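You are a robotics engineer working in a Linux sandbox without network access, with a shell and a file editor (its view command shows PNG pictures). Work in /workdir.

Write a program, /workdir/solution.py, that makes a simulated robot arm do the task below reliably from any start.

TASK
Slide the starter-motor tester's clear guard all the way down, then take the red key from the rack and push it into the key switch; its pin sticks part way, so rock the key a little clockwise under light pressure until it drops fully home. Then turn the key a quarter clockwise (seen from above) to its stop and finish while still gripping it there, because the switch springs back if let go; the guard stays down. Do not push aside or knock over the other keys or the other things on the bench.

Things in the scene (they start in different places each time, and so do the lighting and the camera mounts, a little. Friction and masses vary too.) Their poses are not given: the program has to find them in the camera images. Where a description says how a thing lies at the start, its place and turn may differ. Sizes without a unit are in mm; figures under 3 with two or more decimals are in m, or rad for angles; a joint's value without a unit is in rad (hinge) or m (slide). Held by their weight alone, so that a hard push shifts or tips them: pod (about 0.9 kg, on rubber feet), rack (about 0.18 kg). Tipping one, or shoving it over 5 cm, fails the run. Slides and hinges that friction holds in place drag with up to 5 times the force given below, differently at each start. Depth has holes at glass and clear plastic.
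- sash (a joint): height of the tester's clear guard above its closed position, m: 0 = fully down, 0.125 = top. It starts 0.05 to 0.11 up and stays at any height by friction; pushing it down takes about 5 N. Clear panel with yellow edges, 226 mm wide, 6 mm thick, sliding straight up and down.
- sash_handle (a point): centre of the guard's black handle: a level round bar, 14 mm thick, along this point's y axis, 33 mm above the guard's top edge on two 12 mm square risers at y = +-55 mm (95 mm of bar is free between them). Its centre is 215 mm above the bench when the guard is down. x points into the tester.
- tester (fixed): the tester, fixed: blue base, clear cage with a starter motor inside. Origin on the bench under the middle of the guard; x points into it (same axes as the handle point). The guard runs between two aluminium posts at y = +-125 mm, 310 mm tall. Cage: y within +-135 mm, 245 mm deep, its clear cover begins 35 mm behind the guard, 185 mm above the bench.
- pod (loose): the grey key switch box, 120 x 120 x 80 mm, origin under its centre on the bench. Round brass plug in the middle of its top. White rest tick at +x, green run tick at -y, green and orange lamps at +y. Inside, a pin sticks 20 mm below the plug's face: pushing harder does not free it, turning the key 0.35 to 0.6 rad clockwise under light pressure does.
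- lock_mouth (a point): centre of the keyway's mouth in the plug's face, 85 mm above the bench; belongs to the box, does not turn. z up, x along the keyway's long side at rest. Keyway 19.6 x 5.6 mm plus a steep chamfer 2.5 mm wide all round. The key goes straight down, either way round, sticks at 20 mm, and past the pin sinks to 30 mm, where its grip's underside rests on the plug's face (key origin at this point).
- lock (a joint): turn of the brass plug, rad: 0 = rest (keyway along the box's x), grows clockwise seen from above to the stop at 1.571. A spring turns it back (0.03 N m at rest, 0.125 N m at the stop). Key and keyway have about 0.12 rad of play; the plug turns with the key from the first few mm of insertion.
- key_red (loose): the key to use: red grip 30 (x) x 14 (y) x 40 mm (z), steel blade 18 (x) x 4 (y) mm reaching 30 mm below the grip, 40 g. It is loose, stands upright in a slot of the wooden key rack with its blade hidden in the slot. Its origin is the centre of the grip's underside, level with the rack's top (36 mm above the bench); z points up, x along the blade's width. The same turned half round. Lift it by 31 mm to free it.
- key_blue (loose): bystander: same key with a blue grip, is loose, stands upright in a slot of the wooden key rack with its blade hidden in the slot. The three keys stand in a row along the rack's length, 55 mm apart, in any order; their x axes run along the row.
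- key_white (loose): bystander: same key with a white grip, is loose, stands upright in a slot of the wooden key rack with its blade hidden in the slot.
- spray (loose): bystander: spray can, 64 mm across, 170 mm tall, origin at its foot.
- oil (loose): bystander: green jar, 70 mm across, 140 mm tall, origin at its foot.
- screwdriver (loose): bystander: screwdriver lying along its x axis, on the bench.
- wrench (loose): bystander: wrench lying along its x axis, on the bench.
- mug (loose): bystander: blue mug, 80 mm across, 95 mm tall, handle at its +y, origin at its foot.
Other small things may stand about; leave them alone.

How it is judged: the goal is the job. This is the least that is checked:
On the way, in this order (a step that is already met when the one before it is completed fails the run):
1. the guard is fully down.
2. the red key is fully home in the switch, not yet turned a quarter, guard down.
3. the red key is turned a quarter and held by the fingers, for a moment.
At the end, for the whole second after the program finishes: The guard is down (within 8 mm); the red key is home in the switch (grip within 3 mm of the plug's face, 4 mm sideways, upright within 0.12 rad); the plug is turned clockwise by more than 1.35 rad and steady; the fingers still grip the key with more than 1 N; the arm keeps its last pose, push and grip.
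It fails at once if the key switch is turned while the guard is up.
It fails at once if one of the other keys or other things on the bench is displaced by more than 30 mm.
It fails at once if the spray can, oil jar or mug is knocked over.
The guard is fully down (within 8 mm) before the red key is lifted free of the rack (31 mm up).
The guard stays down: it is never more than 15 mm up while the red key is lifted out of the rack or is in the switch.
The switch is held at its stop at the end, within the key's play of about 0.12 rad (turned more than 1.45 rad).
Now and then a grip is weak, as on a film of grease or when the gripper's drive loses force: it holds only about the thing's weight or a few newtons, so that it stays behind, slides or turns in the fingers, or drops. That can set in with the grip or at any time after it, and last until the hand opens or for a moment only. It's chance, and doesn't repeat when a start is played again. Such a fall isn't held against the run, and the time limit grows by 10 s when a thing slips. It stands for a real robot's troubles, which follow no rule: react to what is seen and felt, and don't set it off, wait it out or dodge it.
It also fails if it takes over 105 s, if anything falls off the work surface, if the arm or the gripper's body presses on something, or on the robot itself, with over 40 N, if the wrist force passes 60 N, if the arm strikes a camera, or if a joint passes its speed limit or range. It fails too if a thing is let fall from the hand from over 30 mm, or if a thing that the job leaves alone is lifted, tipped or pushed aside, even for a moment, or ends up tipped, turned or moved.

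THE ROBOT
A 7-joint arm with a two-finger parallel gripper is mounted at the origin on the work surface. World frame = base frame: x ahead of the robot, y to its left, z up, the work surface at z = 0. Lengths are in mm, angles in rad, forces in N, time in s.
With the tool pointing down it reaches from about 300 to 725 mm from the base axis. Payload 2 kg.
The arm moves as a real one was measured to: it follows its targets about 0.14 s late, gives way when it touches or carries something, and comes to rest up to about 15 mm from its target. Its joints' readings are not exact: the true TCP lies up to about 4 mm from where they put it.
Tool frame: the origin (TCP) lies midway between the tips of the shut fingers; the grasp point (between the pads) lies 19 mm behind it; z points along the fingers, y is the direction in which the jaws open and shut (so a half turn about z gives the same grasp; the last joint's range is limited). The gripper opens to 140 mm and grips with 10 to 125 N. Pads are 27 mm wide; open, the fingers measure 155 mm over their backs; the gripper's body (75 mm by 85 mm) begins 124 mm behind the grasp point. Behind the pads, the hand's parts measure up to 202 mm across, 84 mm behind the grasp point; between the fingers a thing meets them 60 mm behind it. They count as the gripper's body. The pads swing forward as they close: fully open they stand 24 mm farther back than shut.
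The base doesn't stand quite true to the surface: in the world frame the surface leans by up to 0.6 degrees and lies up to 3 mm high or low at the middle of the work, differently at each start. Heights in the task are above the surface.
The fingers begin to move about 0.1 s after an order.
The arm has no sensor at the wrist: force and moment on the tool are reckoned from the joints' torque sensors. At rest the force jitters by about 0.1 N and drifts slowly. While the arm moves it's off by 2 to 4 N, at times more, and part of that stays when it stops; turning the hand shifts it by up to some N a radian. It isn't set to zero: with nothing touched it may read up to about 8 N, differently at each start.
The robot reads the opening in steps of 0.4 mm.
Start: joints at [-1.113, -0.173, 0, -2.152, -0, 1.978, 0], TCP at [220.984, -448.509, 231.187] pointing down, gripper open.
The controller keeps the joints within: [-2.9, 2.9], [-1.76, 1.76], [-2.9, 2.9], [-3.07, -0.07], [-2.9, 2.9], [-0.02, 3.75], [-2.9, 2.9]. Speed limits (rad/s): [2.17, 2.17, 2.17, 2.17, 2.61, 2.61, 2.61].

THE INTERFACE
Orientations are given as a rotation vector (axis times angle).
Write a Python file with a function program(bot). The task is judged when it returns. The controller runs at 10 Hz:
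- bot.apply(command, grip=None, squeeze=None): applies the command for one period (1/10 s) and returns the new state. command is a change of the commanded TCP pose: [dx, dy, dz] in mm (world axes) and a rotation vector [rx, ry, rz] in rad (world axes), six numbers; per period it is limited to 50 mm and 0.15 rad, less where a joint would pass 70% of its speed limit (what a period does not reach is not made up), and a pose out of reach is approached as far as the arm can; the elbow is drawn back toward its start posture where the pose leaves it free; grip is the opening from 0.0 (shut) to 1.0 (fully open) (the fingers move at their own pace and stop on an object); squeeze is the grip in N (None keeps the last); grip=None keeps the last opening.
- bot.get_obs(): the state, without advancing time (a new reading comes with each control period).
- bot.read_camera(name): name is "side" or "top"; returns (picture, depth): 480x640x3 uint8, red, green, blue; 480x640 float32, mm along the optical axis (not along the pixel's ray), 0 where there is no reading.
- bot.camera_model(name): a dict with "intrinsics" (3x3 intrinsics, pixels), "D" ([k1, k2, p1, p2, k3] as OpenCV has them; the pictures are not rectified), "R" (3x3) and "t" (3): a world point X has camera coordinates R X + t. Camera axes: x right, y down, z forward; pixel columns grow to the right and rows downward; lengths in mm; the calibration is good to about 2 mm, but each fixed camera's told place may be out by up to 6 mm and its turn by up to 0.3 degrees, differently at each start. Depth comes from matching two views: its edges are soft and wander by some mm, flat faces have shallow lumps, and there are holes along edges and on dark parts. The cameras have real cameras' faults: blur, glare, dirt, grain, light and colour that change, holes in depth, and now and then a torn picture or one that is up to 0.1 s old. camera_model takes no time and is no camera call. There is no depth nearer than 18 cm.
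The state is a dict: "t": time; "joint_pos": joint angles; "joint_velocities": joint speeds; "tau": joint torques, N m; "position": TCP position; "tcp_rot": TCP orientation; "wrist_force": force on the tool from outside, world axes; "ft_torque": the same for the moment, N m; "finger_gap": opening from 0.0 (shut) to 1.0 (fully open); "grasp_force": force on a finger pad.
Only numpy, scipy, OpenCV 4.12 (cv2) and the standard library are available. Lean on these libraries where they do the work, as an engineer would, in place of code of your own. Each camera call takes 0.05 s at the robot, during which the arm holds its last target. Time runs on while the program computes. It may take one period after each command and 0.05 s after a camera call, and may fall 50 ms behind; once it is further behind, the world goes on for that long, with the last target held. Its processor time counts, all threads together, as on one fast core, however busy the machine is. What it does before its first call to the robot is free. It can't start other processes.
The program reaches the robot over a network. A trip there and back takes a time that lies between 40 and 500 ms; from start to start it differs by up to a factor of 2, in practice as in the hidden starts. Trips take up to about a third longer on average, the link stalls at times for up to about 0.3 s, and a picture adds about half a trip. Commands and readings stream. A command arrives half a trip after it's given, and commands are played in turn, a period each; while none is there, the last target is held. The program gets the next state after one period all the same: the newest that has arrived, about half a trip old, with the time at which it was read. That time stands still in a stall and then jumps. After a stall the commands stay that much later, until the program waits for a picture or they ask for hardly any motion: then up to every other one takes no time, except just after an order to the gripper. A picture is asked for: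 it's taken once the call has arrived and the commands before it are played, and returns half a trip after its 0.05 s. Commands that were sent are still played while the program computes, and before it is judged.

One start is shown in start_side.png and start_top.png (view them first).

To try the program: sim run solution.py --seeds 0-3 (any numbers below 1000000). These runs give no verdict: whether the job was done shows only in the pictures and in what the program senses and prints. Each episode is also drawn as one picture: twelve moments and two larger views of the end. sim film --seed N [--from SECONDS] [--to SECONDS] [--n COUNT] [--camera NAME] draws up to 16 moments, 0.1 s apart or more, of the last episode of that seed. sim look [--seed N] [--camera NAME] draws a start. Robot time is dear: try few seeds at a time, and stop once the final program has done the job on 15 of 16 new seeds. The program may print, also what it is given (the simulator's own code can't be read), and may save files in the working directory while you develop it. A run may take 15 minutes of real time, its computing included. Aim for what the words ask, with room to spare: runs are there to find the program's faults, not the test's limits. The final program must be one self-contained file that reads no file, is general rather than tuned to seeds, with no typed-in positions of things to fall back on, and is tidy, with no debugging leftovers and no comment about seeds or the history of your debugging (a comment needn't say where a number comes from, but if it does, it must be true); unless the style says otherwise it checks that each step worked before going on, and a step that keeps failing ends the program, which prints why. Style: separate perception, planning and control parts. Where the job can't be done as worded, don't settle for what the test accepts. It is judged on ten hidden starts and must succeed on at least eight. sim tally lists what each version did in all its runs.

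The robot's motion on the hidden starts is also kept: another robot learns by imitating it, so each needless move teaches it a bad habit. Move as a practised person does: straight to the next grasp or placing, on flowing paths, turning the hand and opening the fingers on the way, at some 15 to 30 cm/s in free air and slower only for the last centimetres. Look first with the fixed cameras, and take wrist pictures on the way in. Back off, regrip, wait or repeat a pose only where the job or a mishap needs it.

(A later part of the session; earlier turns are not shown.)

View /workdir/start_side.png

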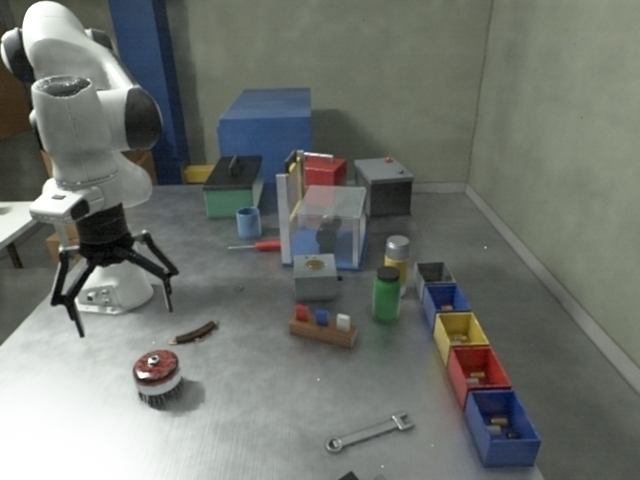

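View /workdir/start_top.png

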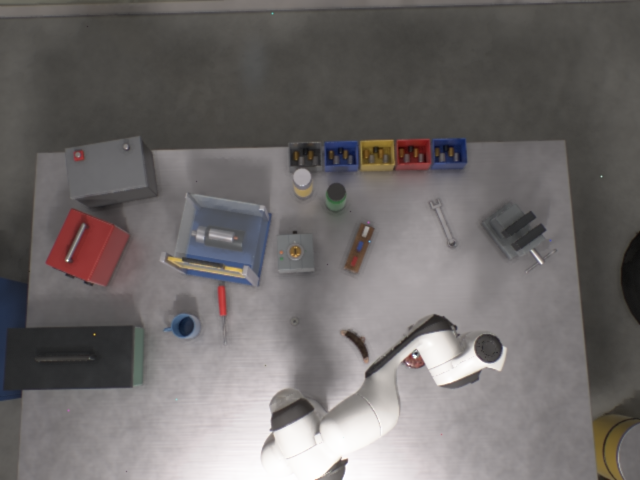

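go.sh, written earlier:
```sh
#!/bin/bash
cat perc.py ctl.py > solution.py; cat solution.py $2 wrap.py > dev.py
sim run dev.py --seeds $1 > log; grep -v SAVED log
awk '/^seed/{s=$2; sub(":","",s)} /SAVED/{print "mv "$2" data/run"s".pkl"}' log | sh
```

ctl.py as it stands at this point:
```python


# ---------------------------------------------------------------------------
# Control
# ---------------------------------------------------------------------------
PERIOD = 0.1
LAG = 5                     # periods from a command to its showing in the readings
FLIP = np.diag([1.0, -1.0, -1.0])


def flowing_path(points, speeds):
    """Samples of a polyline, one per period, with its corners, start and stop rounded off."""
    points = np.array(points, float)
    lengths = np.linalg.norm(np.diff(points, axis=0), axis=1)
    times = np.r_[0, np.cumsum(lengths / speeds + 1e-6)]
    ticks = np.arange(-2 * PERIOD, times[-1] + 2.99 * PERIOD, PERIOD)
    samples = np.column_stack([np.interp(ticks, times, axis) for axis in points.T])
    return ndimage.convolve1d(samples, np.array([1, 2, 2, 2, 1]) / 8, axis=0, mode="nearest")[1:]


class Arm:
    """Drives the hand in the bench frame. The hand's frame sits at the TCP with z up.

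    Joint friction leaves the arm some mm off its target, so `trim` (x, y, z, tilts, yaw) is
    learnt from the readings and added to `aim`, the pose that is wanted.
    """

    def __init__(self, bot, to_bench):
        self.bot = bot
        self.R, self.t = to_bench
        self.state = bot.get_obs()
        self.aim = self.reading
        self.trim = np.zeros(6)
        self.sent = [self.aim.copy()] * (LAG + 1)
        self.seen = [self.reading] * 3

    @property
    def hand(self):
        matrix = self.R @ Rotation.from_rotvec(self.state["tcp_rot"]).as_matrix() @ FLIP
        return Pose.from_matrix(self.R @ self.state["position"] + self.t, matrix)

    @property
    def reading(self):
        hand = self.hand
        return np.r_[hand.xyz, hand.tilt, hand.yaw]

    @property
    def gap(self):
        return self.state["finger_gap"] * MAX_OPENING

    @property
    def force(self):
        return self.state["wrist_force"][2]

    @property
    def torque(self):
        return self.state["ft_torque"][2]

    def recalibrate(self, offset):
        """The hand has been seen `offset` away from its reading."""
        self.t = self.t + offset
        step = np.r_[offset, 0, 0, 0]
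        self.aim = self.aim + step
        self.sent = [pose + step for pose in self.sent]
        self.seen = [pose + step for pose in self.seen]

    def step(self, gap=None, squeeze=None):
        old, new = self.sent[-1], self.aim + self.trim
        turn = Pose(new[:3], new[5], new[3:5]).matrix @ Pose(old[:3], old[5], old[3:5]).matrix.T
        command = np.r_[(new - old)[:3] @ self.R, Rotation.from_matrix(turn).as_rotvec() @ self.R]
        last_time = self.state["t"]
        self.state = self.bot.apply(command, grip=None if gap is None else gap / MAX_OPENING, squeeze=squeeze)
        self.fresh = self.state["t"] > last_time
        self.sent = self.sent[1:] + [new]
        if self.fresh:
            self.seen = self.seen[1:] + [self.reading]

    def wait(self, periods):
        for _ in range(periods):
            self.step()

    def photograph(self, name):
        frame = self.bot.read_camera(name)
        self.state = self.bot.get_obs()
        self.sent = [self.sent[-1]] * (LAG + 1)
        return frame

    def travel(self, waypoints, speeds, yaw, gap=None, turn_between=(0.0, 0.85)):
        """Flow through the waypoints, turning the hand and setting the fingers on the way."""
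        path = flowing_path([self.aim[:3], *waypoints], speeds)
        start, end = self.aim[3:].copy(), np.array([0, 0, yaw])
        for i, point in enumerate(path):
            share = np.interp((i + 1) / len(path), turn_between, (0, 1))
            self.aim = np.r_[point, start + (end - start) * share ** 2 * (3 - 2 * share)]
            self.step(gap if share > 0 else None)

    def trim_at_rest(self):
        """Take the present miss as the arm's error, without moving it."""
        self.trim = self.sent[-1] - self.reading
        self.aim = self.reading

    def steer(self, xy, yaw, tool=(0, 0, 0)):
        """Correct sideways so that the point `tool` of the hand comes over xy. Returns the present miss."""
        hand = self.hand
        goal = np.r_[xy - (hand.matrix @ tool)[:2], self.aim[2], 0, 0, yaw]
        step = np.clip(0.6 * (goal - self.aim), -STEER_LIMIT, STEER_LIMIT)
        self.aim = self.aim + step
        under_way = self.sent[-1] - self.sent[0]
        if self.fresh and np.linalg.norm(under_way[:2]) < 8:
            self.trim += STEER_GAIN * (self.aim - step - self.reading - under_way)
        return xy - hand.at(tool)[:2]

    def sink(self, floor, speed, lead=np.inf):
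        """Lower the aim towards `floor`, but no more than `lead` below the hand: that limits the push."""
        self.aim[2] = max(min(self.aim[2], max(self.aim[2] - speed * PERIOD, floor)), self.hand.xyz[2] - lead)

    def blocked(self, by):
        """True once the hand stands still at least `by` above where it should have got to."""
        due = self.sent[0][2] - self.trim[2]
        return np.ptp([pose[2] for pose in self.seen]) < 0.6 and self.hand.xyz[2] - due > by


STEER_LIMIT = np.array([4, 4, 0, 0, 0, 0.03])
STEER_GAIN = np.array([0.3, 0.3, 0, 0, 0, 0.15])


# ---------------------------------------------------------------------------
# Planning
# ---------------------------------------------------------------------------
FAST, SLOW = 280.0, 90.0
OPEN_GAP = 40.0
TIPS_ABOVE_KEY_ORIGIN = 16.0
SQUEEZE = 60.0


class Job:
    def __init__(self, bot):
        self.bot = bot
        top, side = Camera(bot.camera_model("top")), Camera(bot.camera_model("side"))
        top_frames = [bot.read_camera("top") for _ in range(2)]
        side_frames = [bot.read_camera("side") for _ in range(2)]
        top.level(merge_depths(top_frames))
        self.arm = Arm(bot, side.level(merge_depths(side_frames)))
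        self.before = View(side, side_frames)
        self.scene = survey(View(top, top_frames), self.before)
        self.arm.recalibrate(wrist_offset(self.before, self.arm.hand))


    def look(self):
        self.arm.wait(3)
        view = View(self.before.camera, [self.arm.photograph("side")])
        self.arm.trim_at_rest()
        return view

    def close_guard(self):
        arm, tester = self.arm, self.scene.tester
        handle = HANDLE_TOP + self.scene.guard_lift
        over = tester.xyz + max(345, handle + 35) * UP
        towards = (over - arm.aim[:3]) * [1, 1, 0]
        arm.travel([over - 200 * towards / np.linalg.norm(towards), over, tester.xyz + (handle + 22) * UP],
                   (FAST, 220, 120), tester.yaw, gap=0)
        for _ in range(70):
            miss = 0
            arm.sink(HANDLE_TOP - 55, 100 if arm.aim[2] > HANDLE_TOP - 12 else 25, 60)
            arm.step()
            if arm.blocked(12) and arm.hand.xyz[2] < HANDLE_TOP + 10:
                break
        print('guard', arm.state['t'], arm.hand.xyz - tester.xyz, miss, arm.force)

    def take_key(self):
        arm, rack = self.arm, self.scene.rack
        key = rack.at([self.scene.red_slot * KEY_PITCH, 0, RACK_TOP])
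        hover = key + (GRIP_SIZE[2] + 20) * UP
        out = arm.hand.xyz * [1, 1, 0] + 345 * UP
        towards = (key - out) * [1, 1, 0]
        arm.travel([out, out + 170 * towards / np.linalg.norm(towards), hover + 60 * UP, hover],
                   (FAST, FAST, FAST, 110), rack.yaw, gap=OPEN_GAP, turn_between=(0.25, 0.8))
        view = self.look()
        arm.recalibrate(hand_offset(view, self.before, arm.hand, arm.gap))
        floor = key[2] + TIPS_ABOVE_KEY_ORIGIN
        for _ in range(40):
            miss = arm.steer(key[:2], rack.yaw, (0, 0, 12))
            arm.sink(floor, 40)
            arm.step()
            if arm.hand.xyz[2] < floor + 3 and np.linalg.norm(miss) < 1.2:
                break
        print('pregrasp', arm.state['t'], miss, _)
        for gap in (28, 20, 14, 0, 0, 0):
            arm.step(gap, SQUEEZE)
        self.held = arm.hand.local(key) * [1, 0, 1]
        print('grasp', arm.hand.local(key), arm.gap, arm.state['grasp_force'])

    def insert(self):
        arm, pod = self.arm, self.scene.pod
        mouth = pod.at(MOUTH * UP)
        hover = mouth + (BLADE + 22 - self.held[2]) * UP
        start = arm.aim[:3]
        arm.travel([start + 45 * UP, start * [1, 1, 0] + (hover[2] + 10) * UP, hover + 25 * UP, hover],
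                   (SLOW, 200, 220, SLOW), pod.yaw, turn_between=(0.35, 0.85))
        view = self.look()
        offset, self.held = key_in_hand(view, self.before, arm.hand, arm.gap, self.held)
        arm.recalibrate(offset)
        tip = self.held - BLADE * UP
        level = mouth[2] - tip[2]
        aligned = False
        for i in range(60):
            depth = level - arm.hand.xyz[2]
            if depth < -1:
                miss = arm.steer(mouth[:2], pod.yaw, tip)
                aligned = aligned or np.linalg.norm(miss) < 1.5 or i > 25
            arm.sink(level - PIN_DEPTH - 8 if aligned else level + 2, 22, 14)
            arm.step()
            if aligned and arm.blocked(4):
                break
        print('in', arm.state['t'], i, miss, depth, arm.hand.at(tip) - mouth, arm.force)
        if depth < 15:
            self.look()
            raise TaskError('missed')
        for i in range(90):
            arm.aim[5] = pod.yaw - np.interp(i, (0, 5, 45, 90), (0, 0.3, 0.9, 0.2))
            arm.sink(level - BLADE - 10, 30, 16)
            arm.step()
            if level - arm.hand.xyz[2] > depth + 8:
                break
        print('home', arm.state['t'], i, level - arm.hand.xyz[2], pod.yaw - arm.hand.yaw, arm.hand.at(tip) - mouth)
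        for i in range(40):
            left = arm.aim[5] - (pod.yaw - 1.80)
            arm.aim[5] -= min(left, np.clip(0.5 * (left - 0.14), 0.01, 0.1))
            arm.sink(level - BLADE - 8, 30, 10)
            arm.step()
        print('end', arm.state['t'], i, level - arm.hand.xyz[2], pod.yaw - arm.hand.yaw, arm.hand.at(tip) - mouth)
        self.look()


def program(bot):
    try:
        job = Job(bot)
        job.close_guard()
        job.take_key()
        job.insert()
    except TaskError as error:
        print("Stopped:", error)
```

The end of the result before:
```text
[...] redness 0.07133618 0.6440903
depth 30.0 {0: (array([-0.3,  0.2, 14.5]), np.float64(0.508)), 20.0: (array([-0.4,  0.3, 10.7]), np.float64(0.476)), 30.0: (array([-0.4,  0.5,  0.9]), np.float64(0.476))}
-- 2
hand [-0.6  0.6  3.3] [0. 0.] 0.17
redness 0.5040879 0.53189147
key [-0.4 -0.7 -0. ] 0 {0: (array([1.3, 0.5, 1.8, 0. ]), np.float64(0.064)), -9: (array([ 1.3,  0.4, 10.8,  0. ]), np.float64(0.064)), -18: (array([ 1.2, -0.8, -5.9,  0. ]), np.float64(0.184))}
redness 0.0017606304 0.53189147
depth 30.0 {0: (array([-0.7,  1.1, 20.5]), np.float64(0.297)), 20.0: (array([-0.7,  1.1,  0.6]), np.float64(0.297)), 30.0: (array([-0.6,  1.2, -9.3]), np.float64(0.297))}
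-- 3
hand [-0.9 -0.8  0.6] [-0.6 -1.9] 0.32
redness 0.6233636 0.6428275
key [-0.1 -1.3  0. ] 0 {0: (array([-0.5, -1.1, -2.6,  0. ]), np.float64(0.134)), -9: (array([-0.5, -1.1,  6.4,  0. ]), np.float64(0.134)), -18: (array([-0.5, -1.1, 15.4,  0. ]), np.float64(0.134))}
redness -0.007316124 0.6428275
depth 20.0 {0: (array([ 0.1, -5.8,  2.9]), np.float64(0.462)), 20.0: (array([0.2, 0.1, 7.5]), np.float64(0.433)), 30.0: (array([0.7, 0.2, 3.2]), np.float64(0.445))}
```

```bash
cd /workdir; cat > ctl.py <<'E'


# ---------------------------------------------------------------------------
# Control
# ---------------------------------------------------------------------------
PERIOD = 0.1
LAG = 5                     # periods from a command to its showing in the readings
FLIP = np.diag([1.0, -1.0, -1.0])
STEER_LIMIT = np.array([4, 4, 0, 0, 0, 0.03])
STEER_GAIN = np.array([0.4, 0.4, 0, 0, 0, 0.15])
SQUEEZE = 60.0


def flowing_path(points, speeds):
    """Samples of a polyline, one per period, with its corners, start and stop rounded off."""
    points = np.array(points, float)
    lengths = np.linalg.norm(np.diff(points, axis=0), axis=1)
    times = np.r_[0, np.cumsum(lengths / speeds + 1e-6)]
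    ticks = np.arange(-PERIOD, times[-1] + 2.99 * PERIOD, PERIOD)
    samples = np.column_stack([np.interp(ticks, times, axis) for axis in points.T])
    return ndimage.convolve1d(samples, np.array([1, 2, 2, 2, 1]) / 8, axis=0, mode="nearest")


class Arm:
    """Drives the hand in the bench frame. The hand's frame sits at the TCP with z up.

    Poses here are (x, y, z, tilt x, tilt y, yaw). Joint friction leaves the arm some mm off its
    target, so `trim` is learnt from the readings and added to `aim`, the pose that is wanted.
    The arm gives way by about 1.5 mm per newton, so aiming below a contact sets the push on it.
    """

    def __init__(self, bot, to_bench):
        self.bot = bot
        self.R, self.t = to_bench
        self.state = bot.get_obs()
        self.fresh = True
        self.aim = self.reading
        self.trim = np.zeros(6)
        self.sent = [self.reading] * (LAG + 1)
        self.heights = [self.aim[2]] * 3

    @property
    def hand(self):
        matrix = self.R @ Rotation.from_rotvec(self.state["tcp_rot"]).as_matrix() @ FLIP
        return Pose.from_matrix(self.R @ self.state["position"] + self.t, matrix)

    @property
    def reading(self):
        hand = self.hand
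        return np.r_[hand.xyz, hand.tilt, hand.yaw]

    @property
    def gap(self):
        return self.state["finger_gap"] * MAX_OPENING

    @property
    def push(self):
        """Upward force on the hand, with the sensor's own offset."""
        return self.state["wrist_force"][2]

    @property
    def twist(self):
        """Torque of the last joint, growing as a clockwise turn is resisted."""
        return self.state["tau"][6]

    @property
    def empty(self):
        return self.gap < 0.5 * GRIP_SIZE[1]

    @property
    def firm(self):
        """True if the key's grip lies flat between the pads and is squeezed properly."""
        return not self.empty and self.gap < GRIP_SIZE[1] + 1 and self.state["grasp_force"] > SQUEEZE / 2

    def recalibrate(self, offset):
        """The hand has been seen `offset` away from its reading."""
        self.t = self.t + offset
        step = np.r_[offset, 0, 0, 0]
        self.aim = self.aim + step
        self.sent = [pose + step for pose in self.sent]

    def step(self, gap=None):
        """Send the aim for one period."""
        old, new = self.sent[-1], self.aim + self.trim
        turn = Pose(new[:3], new[5], new[3:5]).matrix @ Pose(old[:3], old[5], old[3:5]).matrix.T
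        command = np.r_[(new - old)[:3] @ self.R, Rotation.from_matrix(turn).as_rotvec() @ self.R]
        last_time = self.state["t"]
        if gap is None:
            self.state = self.bot.apply(command)
        else:
            self.state = self.bot.apply(command, grip=gap / MAX_OPENING, squeeze=SQUEEZE)
        self.sent = self.sent[1:] + [new]
        self.fresh = self.state["t"] > last_time
        if self.fresh:
            self.heights = self.heights[1:] + [self.hand.xyz[2]]

    def wait(self, periods):
        for _ in range(periods):
            self.step()

    def photograph(self, name):
        frame = self.bot.read_camera(name)
        self.state = self.bot.get_obs()
        self.sent = [self.sent[-1]] * (LAG + 1)
        return frame

    def trim_at_rest(self):
        """Take the present miss as the arm's error, without moving it."""
        self.trim = self.sent[-1] - self.reading
        self.aim = self.reading

    def travel(self, waypoints, speeds, yaw, tilt=(0, 0), gap=None, turning=(0.0, 0.85), carrying=False):
        """Flow through the waypoints, turning the hand and setting the fingers on the way.

        `turning` is the part of the way in which that happens. Stops early if what is carried is lost.
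        """
        path = flowing_path([self.aim[:3], *waypoints], speeds)
        start, end = self.aim[3:].copy(), np.r_[tilt, yaw]
        for i, point in enumerate(path):
            share = np.interp((i + 1) / len(path), turning, (0, 1))
            wanted = start + (end - start) * share ** 2 * (3 - 2 * share)
            self.aim = np.r_[point, self.aim[3:] + np.clip(wanted - self.aim[3:], -0.13, 0.13)]
            self.step(gap if share > 0 else None)
            if carrying and self.empty:
                return
        while abs(self.aim[5] - yaw) > 1e-6:
            self.turn(yaw, 1.2)
            self.step()

    def steer(self, xy, yaw, tool=(0, 0, 0)):
        """Correct the aim so that the hand's point `tool` comes over xy. Returns the present miss."""
        hand = self.hand
        goal = np.r_[xy - (hand.matrix @ tool)[:2], self.aim[2:5], yaw]
        under_way = self.sent[-1] - self.sent[0]
        if self.fresh and np.linalg.norm(under_way[:2]) < 8:
            self.trim += STEER_GAIN * np.clip(self.aim - self.reading - under_way, -STEER_LIMIT, STEER_LIMIT)
        self.aim = self.aim + np.clip(0.7 * (goal - self.aim), -STEER_LIMIT, STEER_LIMIT)
        return xy - hand.at(tool)[:2]

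    def sink(self, floor, speed, lead=np.inf):
        """Move the aim down to `floor`, but to no more than `lead` below the hand."""
        wanted = max(floor, self.hand.xyz[2] - lead)
        self.aim[2] += np.clip(wanted - self.aim[2], -speed * PERIOD, speed * PERIOD)

    def turn(self, yaw, speed):
        self.aim[5] += np.clip(yaw - self.aim[5], -speed * PERIOD, speed * PERIOD)

    def blocked(self, by):
        """True once the hand stands still at least `by` above where it should have got to."""
        due = self.sent[0][2] - self.trim[2]
        return np.ptp(self.heights) < 0.6 and self.hand.xyz[2] - due > by

    def close_on_key(self):
        """Close gently, and open and close again if the grip is weak. Returns whether it is firm."""
        for attempt in range(3):
            if attempt:
                self.open(28)
            for gap in (26, 18, 0):
                self.step(gap)
            for _ in range(LAG + 4):
                self.step()
                if self.firm:
                    return True
            if self.empty:
                break
        return False

    def open(self, gap):
        for _ in range(12):
            self.step(gap)
            if self.gap > gap - 4:
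                break


# ---------------------------------------------------------------------------
# Planning
# ---------------------------------------------------------------------------
FAST, SLOW = 280.0, 100.0
GUARD_CLEAR = 365.0         # clears the posts and the handle at its highest
OPEN_GAP = 40.0
GRASP_HEIGHT = 16.0         # fingertips above the grip's underside
HOVER = 22.0                # blade's tip above the plug when it is looked at
LIGHT_PUSH = 16.0           # lead of the aim that gives about 9 N
STOP_TURN = 1.571 + 0.12    # turn of the hand at which the plug meets its stop
ATTEMPTS = 4


def heading(start, end):
    """Level unit vector from one point towards another."""
    way = (end - start) * [1, 1, 0]
    return way / np.linalg.norm(way)


def lead_in(point, height):
    """A waypoint above `point` and a little beyond it as seen from the base.

    Coming down from there the elbow is already bending, as it will be in the fine descent, so
    that its friction does not change sides and shift the hand in the last centimetres.
    """
    return point + height * UP + 9 * heading(np.zeros(3), point)


def reaching_tilt(point):
    """Far out and high up, the fingers must point a little outwards to get there."""
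    out = heading(np.zeros(3), point)
    return np.array([out[1], -out[0]]) * np.clip((np.hypot(*point[:2]) - 640) / 400, 0, 0.35)


def hand_yaw(pose):
    """Of the two turns that fit a key, the one that leaves the last joint room to turn clockwise."""
    middle = np.arctan2(pose.xyz[1], pose.xyz[0]) + 0.55
    return middle + wrap(pose.yaw - middle, np.pi)


class Job:
    """The task's steps. Each checks its own result and raises TaskError if it keeps failing."""

    def __init__(self, bot):
        top, side = Camera(bot.camera_model("top")), Camera(bot.camera_model("side"))
        for attempt in range(ATTEMPTS):
            top_frames = [bot.read_camera("top") for _ in range(2)]
            side_frames = [bot.read_camera("side") for _ in range(2)]
            if not attempt:
                top.level(merge_depths(top_frames))
                self.arm = Arm(bot, side.level(merge_depths(side_frames)))
            self.before = View(side, side_frames)
            try:
                scene = survey(View(top, top_frames), self.before)
                break
            except TaskError:
                if attempt == ATTEMPTS - 1:
                    raise
        self.arm.recalibrate(wrist_offset(self.before, self.arm.hand))
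        self.tester = scene.tester
        self.key = Pose(scene.rack.at([scene.red_slot * KEY_PITCH, 0, RACK_TOP]), scene.rack.yaw)
        self.mouth, self.rest_yaw = scene.pod.at(MOUTH * UP), hand_yaw(scene.pod)
        self.held = None        # the key's pose in the hand's frame
        print(self.tester.xyz.round(), round(self.tester.yaw, 2), self.key.xyz.round(), round(self.key.yaw, 2), self.mouth.round(), round(self.rest_yaw, 2))  #DEV

    def run(self):
        self.close_guard()
        self.fetch_key()
        self.work_switch()

    def look(self):
        self.arm.wait(2)
        return View(self.before.camera, [self.arm.photograph("side")])

    # -- The guard ----------------------------------------------------------

    def close_guard(self):
        arm, tester = self.arm, self.tester
        over = tester.xyz + GUARD_CLEAR * UP
        tilt = reaching_tilt(over)
        arm.travel([over - 190 * heading(arm.aim[:3], over) - 15 * UP, lead_in(over, 10), over - 10 * UP],
                   (FAST, 240, SLOW), tester.yaw, tilt, gap=0)
        for _ in range(3):
            if self.press_handle():
                return
            arm.travel([arm.hand.xyz * [1, 1, 0] + GUARD_CLEAR * UP, over], (150, SLOW), tester.yaw, tilt)
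            arm.recalibrate(wrist_offset(self.look(), arm.hand))
            arm.trim_at_rest()
        raise TaskError("the guard does not go down")

    def press_handle(self):
        """Push the handle with the shut fingertips until the guard is felt to meet its stop."""
        arm = self.arm
        floor = HANDLE_TOP - 60
        free_push, drag = arm.push, []
        for _ in range(90):
            height = arm.hand.xyz[2]
            if height > HANDLE_TOP + 100 or (not drag and arm.push < free_push + 5):
                arm.steer(self.tester.xyz[:2], self.tester.yaw)
            elif height > HANDLE_TOP + 10:
                drag.append(arm.push)
            arm.sink(floor, 95 if arm.aim[2] > HANDLE_TOP - 10 else 30, lead=72)
            arm.step()
            harder = arm.push > np.median(drag[-8:] or [free_push]) + 4
            if height < HANDLE_TOP - 12:
                return False
            if arm.blocked(50) or (arm.blocked(10) and harder and height < HANDLE_TOP + 10):
                break
        print('guard', arm.state['t'], (arm.hand.xyz - self.tester.xyz).round(1), round(np.median(drag) - free_push, 1), round(arm.push - free_push, 1))  #DEV
        return arm.hand.xyz[2] < HANDLE_TOP + 10

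    # -- The key ------------------------------------------------------------

    def fetch_key(self):
        """Bring the red key from the rack to above the keyway."""
        arm, yaw = self.arm, hand_yaw(self.key)
        hover = self.key.xyz + (GRIP_SIZE[2] + 20) * UP
        out = arm.hand.xyz * [1, 1, 0] + (GUARD_CLEAR - 20) * UP
        arm.travel([out, out + 170 * heading(out, hover), lead_in(hover, 60), hover],
                   (FAST, FAST, FAST, 130), yaw, gap=OPEN_GAP, turning=(0.2, 0.8))
        for _ in range(ATTEMPTS):
            if self.grasp_key(yaw) and self.carry_key():
                return
            print("The key is not in the hand; going back for it.")
            clear = arm.aim[:3] * [1, 1, 0] + max(arm.aim[2], hover[2] + 40) * UP
            arm.step(OPEN_GAP)
            arm.travel([clear, lead_in(hover, 40), hover], (SLOW, 200, SLOW), yaw)
        raise TaskError("the red key cannot be held")

    def grasp_key(self, yaw):
        arm, key = self.arm, self.key
        view = self.look()
        if self.held is not None and not key_stands_in_rack(view, self.before, key):
            raise TaskError("the red key has fallen and no longer stands in the rack")
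        arm.trim_at_rest()
        arm.recalibrate(hand_offset(view, self.before, arm.hand, arm.gap))
        floor = key.xyz[2] + GRASP_HEIGHT
        for i in range(35):
            miss = arm.steer(key.xyz[:2], yaw, tool=12 * UP)
            arm.sink(floor, 45)
            arm.step()
            along, across = np.abs(miss @ key.matrix[:2, :2])
            if arm.hand.xyz[2] < floor + 8 and along < 2.5 and across < 1.5:
                break
        firm = arm.close_on_key()
        print('grasp', arm.state['t'], i, miss.round(1), arm.hand.local(key.xyz).round(1), firm)  #DEV
        upright = arm.hand.matrix[2]
        self.held = Pose(arm.hand.local(key.xyz) * [1, 0, 1], 0.0, (0.0, upright[0]))
        return firm

    def hover_point(self):
        return self.mouth + (HOVER + BLADE - self.held.xyz[2]) * UP

    def carry_key(self):
        arm, hover = self.arm, self.hover_point()
        start = arm.aim[:3]
        arm.travel([start + 35 * UP, start * [1, 1, 0] + (hover[2] + 10) * UP, lead_in(hover, 32), hover],
                   (SLOW, 220, 240, SLOW), self.rest_yaw, turning=(0.3, 0.85), carrying=True)
        return not arm.empty

    # -- The switch ---------------------------------------------------------

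    @property
    def depth(self):
        """Depth of the blade's tip below the keyway's mouth, if the key has not slipped."""
        return self.mouth[2] - self.arm.hand.at(self.held.at(-BLADE * UP))[2]

    def height_for(self, depth):
        return self.arm.hand.xyz[2] + self.depth - depth

    def work_switch(self):
        """Seat the key and turn it to the stop, gripping it afresh in the switch if it slips."""
        arm, inside = self.arm, False
        for _ in range(ATTEMPTS + 1):
            if not inside:
                self.insert_key()
            at_stop = arm.firm and self.rock_key() and self.turn_to_stop()
            depth = key_depth(self.look(), self.before, arm.hand, self.mouth)
            print('end', arm.state['t'], at_stop, round(depth, 1), round(self.depth, 1), round(self.rest_yaw - arm.hand.yaw, 3), (arm.hand.at(self.held.xyz) - self.mouth).round(1), arm.firm)  #DEV
            if at_stop and arm.firm and depth > BLADE - 3.5:
                return
            print(f"The key is not home and held at the stop (blade {depth:.0f} mm in); trying again.")
            self.held = Pose(self.held.xyz + (self.depth - depth) * UP, 0.0, self.held.tilt)
            self.turn_back()
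            inside = depth > PIN_DEPTH / 2
            if inside:
                self.regrip()
            else:
                self.back_off()
        raise TaskError("the key cannot be seated and turned")

    def insert_key(self):
        """From above the plug, put the blade into the keyway as far as the pin."""
        arm = self.arm
        nudge = np.zeros(2)
        for search in ((0, 0), (0, 2.5), (0, -2.5), (2.5, 0), (-2.5, 0), (0, 5), (0, -5)):
            view = self.look()
            if arm.empty:
                raise TaskError("the red key has fallen from the fingers")
            arm.trim_at_rest()
            offset, self.held = key_in_hand(view, self.before, arm.hand, self.held)
            arm.recalibrate(offset)
            self.lower_blade(self.mouth[:2] + nudge + turn_z(self.rest_yaw)[:2, :2] @ search)
            if self.depth > PIN_DEPTH / 2:
                return
            print("The blade has missed the keyway; trying again.")
            # Touching the plug's face shows how far the key was misplaced along the line of sight.
            sight = self.mouth - view.camera.centre
            nudge = np.clip(self.depth, -2.5, 2.5) * sight[:2] / -sight[2]
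            self.back_off()
        raise TaskError("the blade does not find the keyway")

    def lower_blade(self, xy):
        """Sink slowly, lining the tip up on the way, until something stops it."""
        arm, tip = self.arm, self.held.at(-BLADE * UP)
        lined_up = False
        for i in range(70):
            if self.depth < 0:
                miss = arm.steer(xy, self.rest_yaw, tip)
                lined_up = np.linalg.norm(miss) < 1.8 or i > 25
            floor = PIN_DEPTH + 9 if lined_up or self.depth > -3 else 0
            arm.sink(self.height_for(floor), 30 if self.depth > 3 else 22, LIGHT_PUSH)
            arm.step()
            if arm.blocked(4) and (self.depth > PIN_DEPTH - 5 or arm.blocked(12)):
                break
        print('in', arm.state['t'], i, miss.round(1), round(self.depth, 1), (arm.hand.at(tip)[:2] - xy).round(1))  #DEV

    def back_off(self):
        arm, hover = self.arm, self.hover_point()
        arm.travel([arm.aim[:3] * [1, 1, 0] + (hover[2] + 15) * UP, hover], (SLOW, SLOW / 2), self.rest_yaw)

    def rock_key(self):
        """Rock clockwise under a light push until the key drops past the pin. Returns whether it did."""
        arm = self.arm
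        stuck_at = min(self.depth, PIN_DEPTH + 1)
        for push in (LIGHT_PUSH, LIGHT_PUSH + 6):
            for angle, speed in ((0.3, 0.8), (0.72, 0.25), (0.15, 0.4)):
                while abs(self.rest_yaw - angle - arm.aim[5]) > 1e-6:
                    if not arm.firm:
                        return False
                    if self.depth > stuck_at + 6.5:
                        print('dropped', arm.state['t'], round(self.rest_yaw - arm.hand.yaw, 2), push, speed)  #DEV
                        return True
                    arm.turn(self.rest_yaw - angle, speed)
                    arm.sink(self.height_for(BLADE + 12), 35, push)
                    arm.step()
        return False

    def turn_to_stop(self):
        """Turn the seated key on until the stop is felt. Returns whether the grip has held."""
        arm = self.arm
        goal, spring = self.rest_yaw - STOP_TURN - 0.04, []
        speed = 0.25
        while arm.aim[5] - goal > 1e-6 and arm.firm:
            speed = min(speed + 0.3, 1.1, 0.1 + 3.5 * (arm.aim[5] - goal))
            arm.turn(goal, speed)
            arm.sink(self.height_for(BLADE + 10), 20)
            arm.step()
            spring.append(arm.twist)
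        for extra in (0.02, 0.02, 0.0):
            if not arm.firm:
                return False
            arm.wait(LAG - 1)
            print('stop', round(self.rest_yaw - arm.hand.yaw, 3), round(arm.twist - np.median(spring[-12:]), 2))  #DEV
            if arm.twist > np.median(spring[-12:]) + 0.12:
                break
            arm.aim[5] -= extra
        return self.rest_yaw - arm.hand.yaw > STOP_TURN - 0.03

    def turn_back(self):
        """Take the push off the key and let the spring bring the plug back to rest."""
        arm = self.arm
        while abs(arm.aim[5] - self.rest_yaw) > 1e-6 or arm.hand.xyz[2] - arm.aim[2] > 2:
            arm.turn(self.rest_yaw, 1.1)
            arm.sink(-np.inf, 50, lead=0)
            arm.step()
        arm.wait(LAG - 1)

    def regrip(self):
        """Let go of the key, which stands in the switch, and take it again at the right height."""
        arm = self.arm
        key = self.mouth + (BLADE - self.depth) * UP
        arm.open(30)
        if abs(arm.hand.xyz[2] - key[2] - GRASP_HEIGHT) > 4:
            grasp = np.r_[arm.aim[:2], key[2] + GRASP_HEIGHT]
            arm.travel([grasp + 8 * UP, grasp], (SLOW, SLOW / 2), self.rest_yaw)
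        for _ in range(12):
            miss = arm.steer(key[:2], self.rest_yaw, tool=12 * UP)
            arm.step()
            if np.linalg.norm(miss) < 2:
                break
        if not arm.close_on_key():
            raise TaskError("the key cannot be gripped firmly in the switch")
        self.held = Pose(arm.hand.local(key) * [1, 0, 1], 0.0)


def program(bot):
    try:
        Job(bot).run()
        print("Done: the guard is down and the key is held at the switch's stop.")
    except TaskError as error:
        print(f"Stopped: {error}.")
E
sed -i 's/,held=getattr(s.job,.held.,None) and 0 if 0 else None//' wrap.py
./go.sh 2-5
```

```text
seed 2: ran (26.71 s, 1.83 s of it while the program computed)
  peaks (forces smoothed over 0.04 s; joint_speed as a share of its limit): {'wrist_N': 24.2, 'joint_speed': 0.42}
  printed:
    [533. 228.   0.] -0.52 [ 599. -232.   36.] -0.15 [ 443. -126.   85.] -0.35
    guard 8.4667 [  2.4  -0.6 220.1] 9.0 16.3
    hand [-0.5  0.9  3.8] [ 0.6 -2.4] 0.17
    grasp 14.35 11 [ 0.  -1.2] [ -0.4  -1.4 -17.3] True
    key [-0.8 -1.2 -0. ] 0 {0: (array([1.16, 1.58, 2.92, 0.06]), np.float64(0.056)), -9: (array([ 1.17,  1.61, 11.96,  0.05]), np.float64(0.056)), -18: (array([ 1.01,  2.31, -6.76, -0.03]), np.float64(0.221))}
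    in 20.9333 34 [ 0.4 -0.3] 16.9 [ 0.9 -0.6]
    dropped 22.1167 0.4 16.0 0.25
    stop 1.708 0.03
    stop 1.725 0.2
    depth 20.0 {0: (array([-2.5, -2.7,  1.1]), np.float64(0.462)), 20.0: (array([-2.9,  1.1,  9.6]), np.float64(0.377)), 30.0: (array([-2.9,  1.1, -0.3]), np.float64(0.377))}
    end 25.0417 True 29.6 26.7 1.732 [ 1.2 -2.8  3.3] True
    Done: the guard is down and the key is held at the switch's stop.
seed 3: ran (29.52 s, 1.56 s of it while the program computed)
  peaks (forces smoothed over 0.04 s; joint_speed as a share of its limit): {'wrist_N': 23.81, 'joint_speed': 0.42}
  printed:
    [548. 263.   0.] 0.08 [ 430. -266.   36.] -0.1 [535. -33.  85.] -0.27
    guard 7.8167 [  4.7  -0.9 226.6] 7.3 18.6
    hand [-1.2 -0.8 -0.1] [-0.4 -0.9] 0.27
    grasp 13.8167 11 [1.5 0.6] [ -0.1   0.  -16.7] True
    The key is not in the hand; going back for it.
    redness 0.64474344 0.6428275
    hand [ 1.2 -0.2  0.3] [-1.3  0.2] 0.35
    grasp 18.5167 11 [0.1 0.1] [ -0.7   0.2 -17.1] True
    key [ 1.  -1.5  0. ] 0 {0: (array([-1.39, -0.26, -1.31, -0.01]), np.float64(0.123)), -9: (array([-1.4 , -0.25,  7.68, -0.01]), np.float64(0.123)), -18: (array([-1.390e+00, -2.600e-01,  1.668e+01, -1.000e-02]), np.float64(0.123))}
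    in 24.3083 23 [-0.1 -0.5] 20.1 [0.8 0.7]
    dropped 25.325 0.36 16.0 0.25
    stop 1.716 0.23
    depth 30.0 {0: (array([-0. , -6.1,  8.7]), np.float64(0.48)), 20.0: (array([ 0.3, -0.4, 11.2]), np.float64(0.426)), 30.0: (array([ 0.3, -0.2,  3.4]), np.float64(0.426))}
    end 27.875 True 33.4 30.0 1.717 [-0.6 -1.   0. ] True
    Done: the guard is down and the key is held at the switch's stop.
seed 4: ran (44.03 s, 2.33 s of it while the program computed)
  peaks (forces smoothed over 0.04 s; joint_speed as a share of its limit): {'wrist_N': 22.42, 'joint_speed': 0.42}
  printed:
    [565. 226.   0.] 0.17 [ 547. -252.   36.] -0.07 [512. -59.  85.] -0.26
    guard 8.2167 [  8.6  -0.8 221. ] 9.4 16.6
    hand [-2.1  1.3  1.3] [-2.   0.1] 0.17
    grasp 14.1667 11 [ 2.2 -1. ] [  0.1  -1.5 -15.9] True
    key [ 0.7 -1.1  0. ] 0 {0: (array([-0.  ,  0.69, -3.89,  0.  ]), np.float64(0.245)), -9: (array([-0.02,  0.33,  5.06,  0.02]), np.float64(0.245)), -18: (array([-0.  ,  0.7 , 14.05,  0.  ]), np.float64(0.245))}
    in 19.8167 25 [-0.4  0.3] 20.3 [ 1.2 -0.8]
    dropped 21.4167 0.51 16.0 0.25
    stop 1.719 0.34
    depth 20.0 {0: (array([-2.8, -0.8,  2.1]), np.float64(0.488)), 20.0: (array([-2.7,  0.4,  4.8]), np.float64(0.408)), 30.0: (array([-2.1, -1.1, -1.7]), np.float64(0.414))}
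    end 23.825 True 24.8 28.9 1.719 [ 1.6 -0.1  1.1] True
    The key is not home and held at the stop (blade 25 mm in); trying again.
    depth 30.0 {0: (array([-1.4,  1.3,  1.8]), np.float64(0.511)), 20.0: (array([-2.1,  1.3,  9.2]), np.float64(0.497)), 30.0: (array([-2.1,  1.6, -0.3]), np.float64(0.497))}
    end 34.8 False 29.7 26.6 0.176 [0.7 0.5 3.4] True
    The key is not home and held at the stop (blade 30 mm in); trying again.
    dropped 36.7917 0.02 16.0 0.8
    depth 30.0 {0: (array([-2.9, -1.8,  8.8]), np.float64(0.498)), 20.0: (array([-3.1, -0.8, 10.2]), np.float64(0.453)), 30.0: (array([-3.1, -0.8,  0.3]), np.float64(0.453))}
    end 37.5583 False 30.3 29.6 0.126 [0.  0.3 0.4] False
    The key is not home and held at the stop (blade 30 mm in); trying again.
    dropped 39.4917 0.02 16.0 0.8
    stop 1.698 0.26
    depth 20.0 {0: (array([-2.8, -0.3, 12.6]), np.float64(0.487)), 20.0: (array([-2.6, -2. ,  7. ]), np.float64(0.415)), 30.0: (array([-2.6, -1.7, -0.7]), np.float64(0.416))}
    end 42.4417 True 27.0 30.2 1.701 [ 1.4 -0.  -0.3] True
    Done: the guard is down and the key is held at the switch's stop.
seed 5: ran (26.4 s, 1.48 s of it while the program computed)
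  peaks (forces smoothed over 0.04 s; joint_speed as a share of its limit): {'wrist_N': 21.15, 'joint_speed': 0.42}
  printed:
    [580. 253.   0.] -0.05 [ 507. -189.   36.] -0.11 [570. -44.  85.] -0.37
    guard 8.45 [  7.7  -1.2 220.9] 9.4 17.7
    hand [-1.6 -0.1  2.7] [-0.1  0.3] 0.26
    grasp 14.5 13 [-0.5  0.8] [ -1.1   0.2 -16.8] True
    key [-2.1 -0.1  0. ] 0 {0: (array([ 2.92, -1.66,  1.09,  0.04]), np.float64(0.07)), -9: (array([ 2.92, -1.67, 10.11,  0.04]), np.float64(0.07)), -18: (array([ 2.9 , -1.64, 19.12,  0.04]), np.float64(0.07))}
    in 20.2083 25 [-0.   0.2] 19.4 [ 0.4 -0.2]
    dropped 21.3 0.36 16.0 0.25
    stop 1.712 -0.01
    stop 1.72 -0.2
    stop 1.736 -0.43
    depth 30.0 {0: (array([-1.4, -2.3, -6.7]), np.float64(0.441)), 20.0: (array([-1.3,  1.8,  6.8]), np.float64(0.425)), 30.0: (array([-1.4,  2.3, -0.5]), np.float64(0.416))}
    end 24.725 True 29.5 29.1 1.755 [3.5 0.1 0.9] True
    Done: the guard is down and the key is held at the switch's stop.
seed 2 drawn, picture: /workdir/pics/film_23_2.png
seed 3 drawn, picture: /workdir/pics/film_23_3.png
seed 4 drawn, picture: /workdir/pics/film_23_4.png
seed 5 drawn, picture: /workdir/pics/film_23_5.png
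4 run
```

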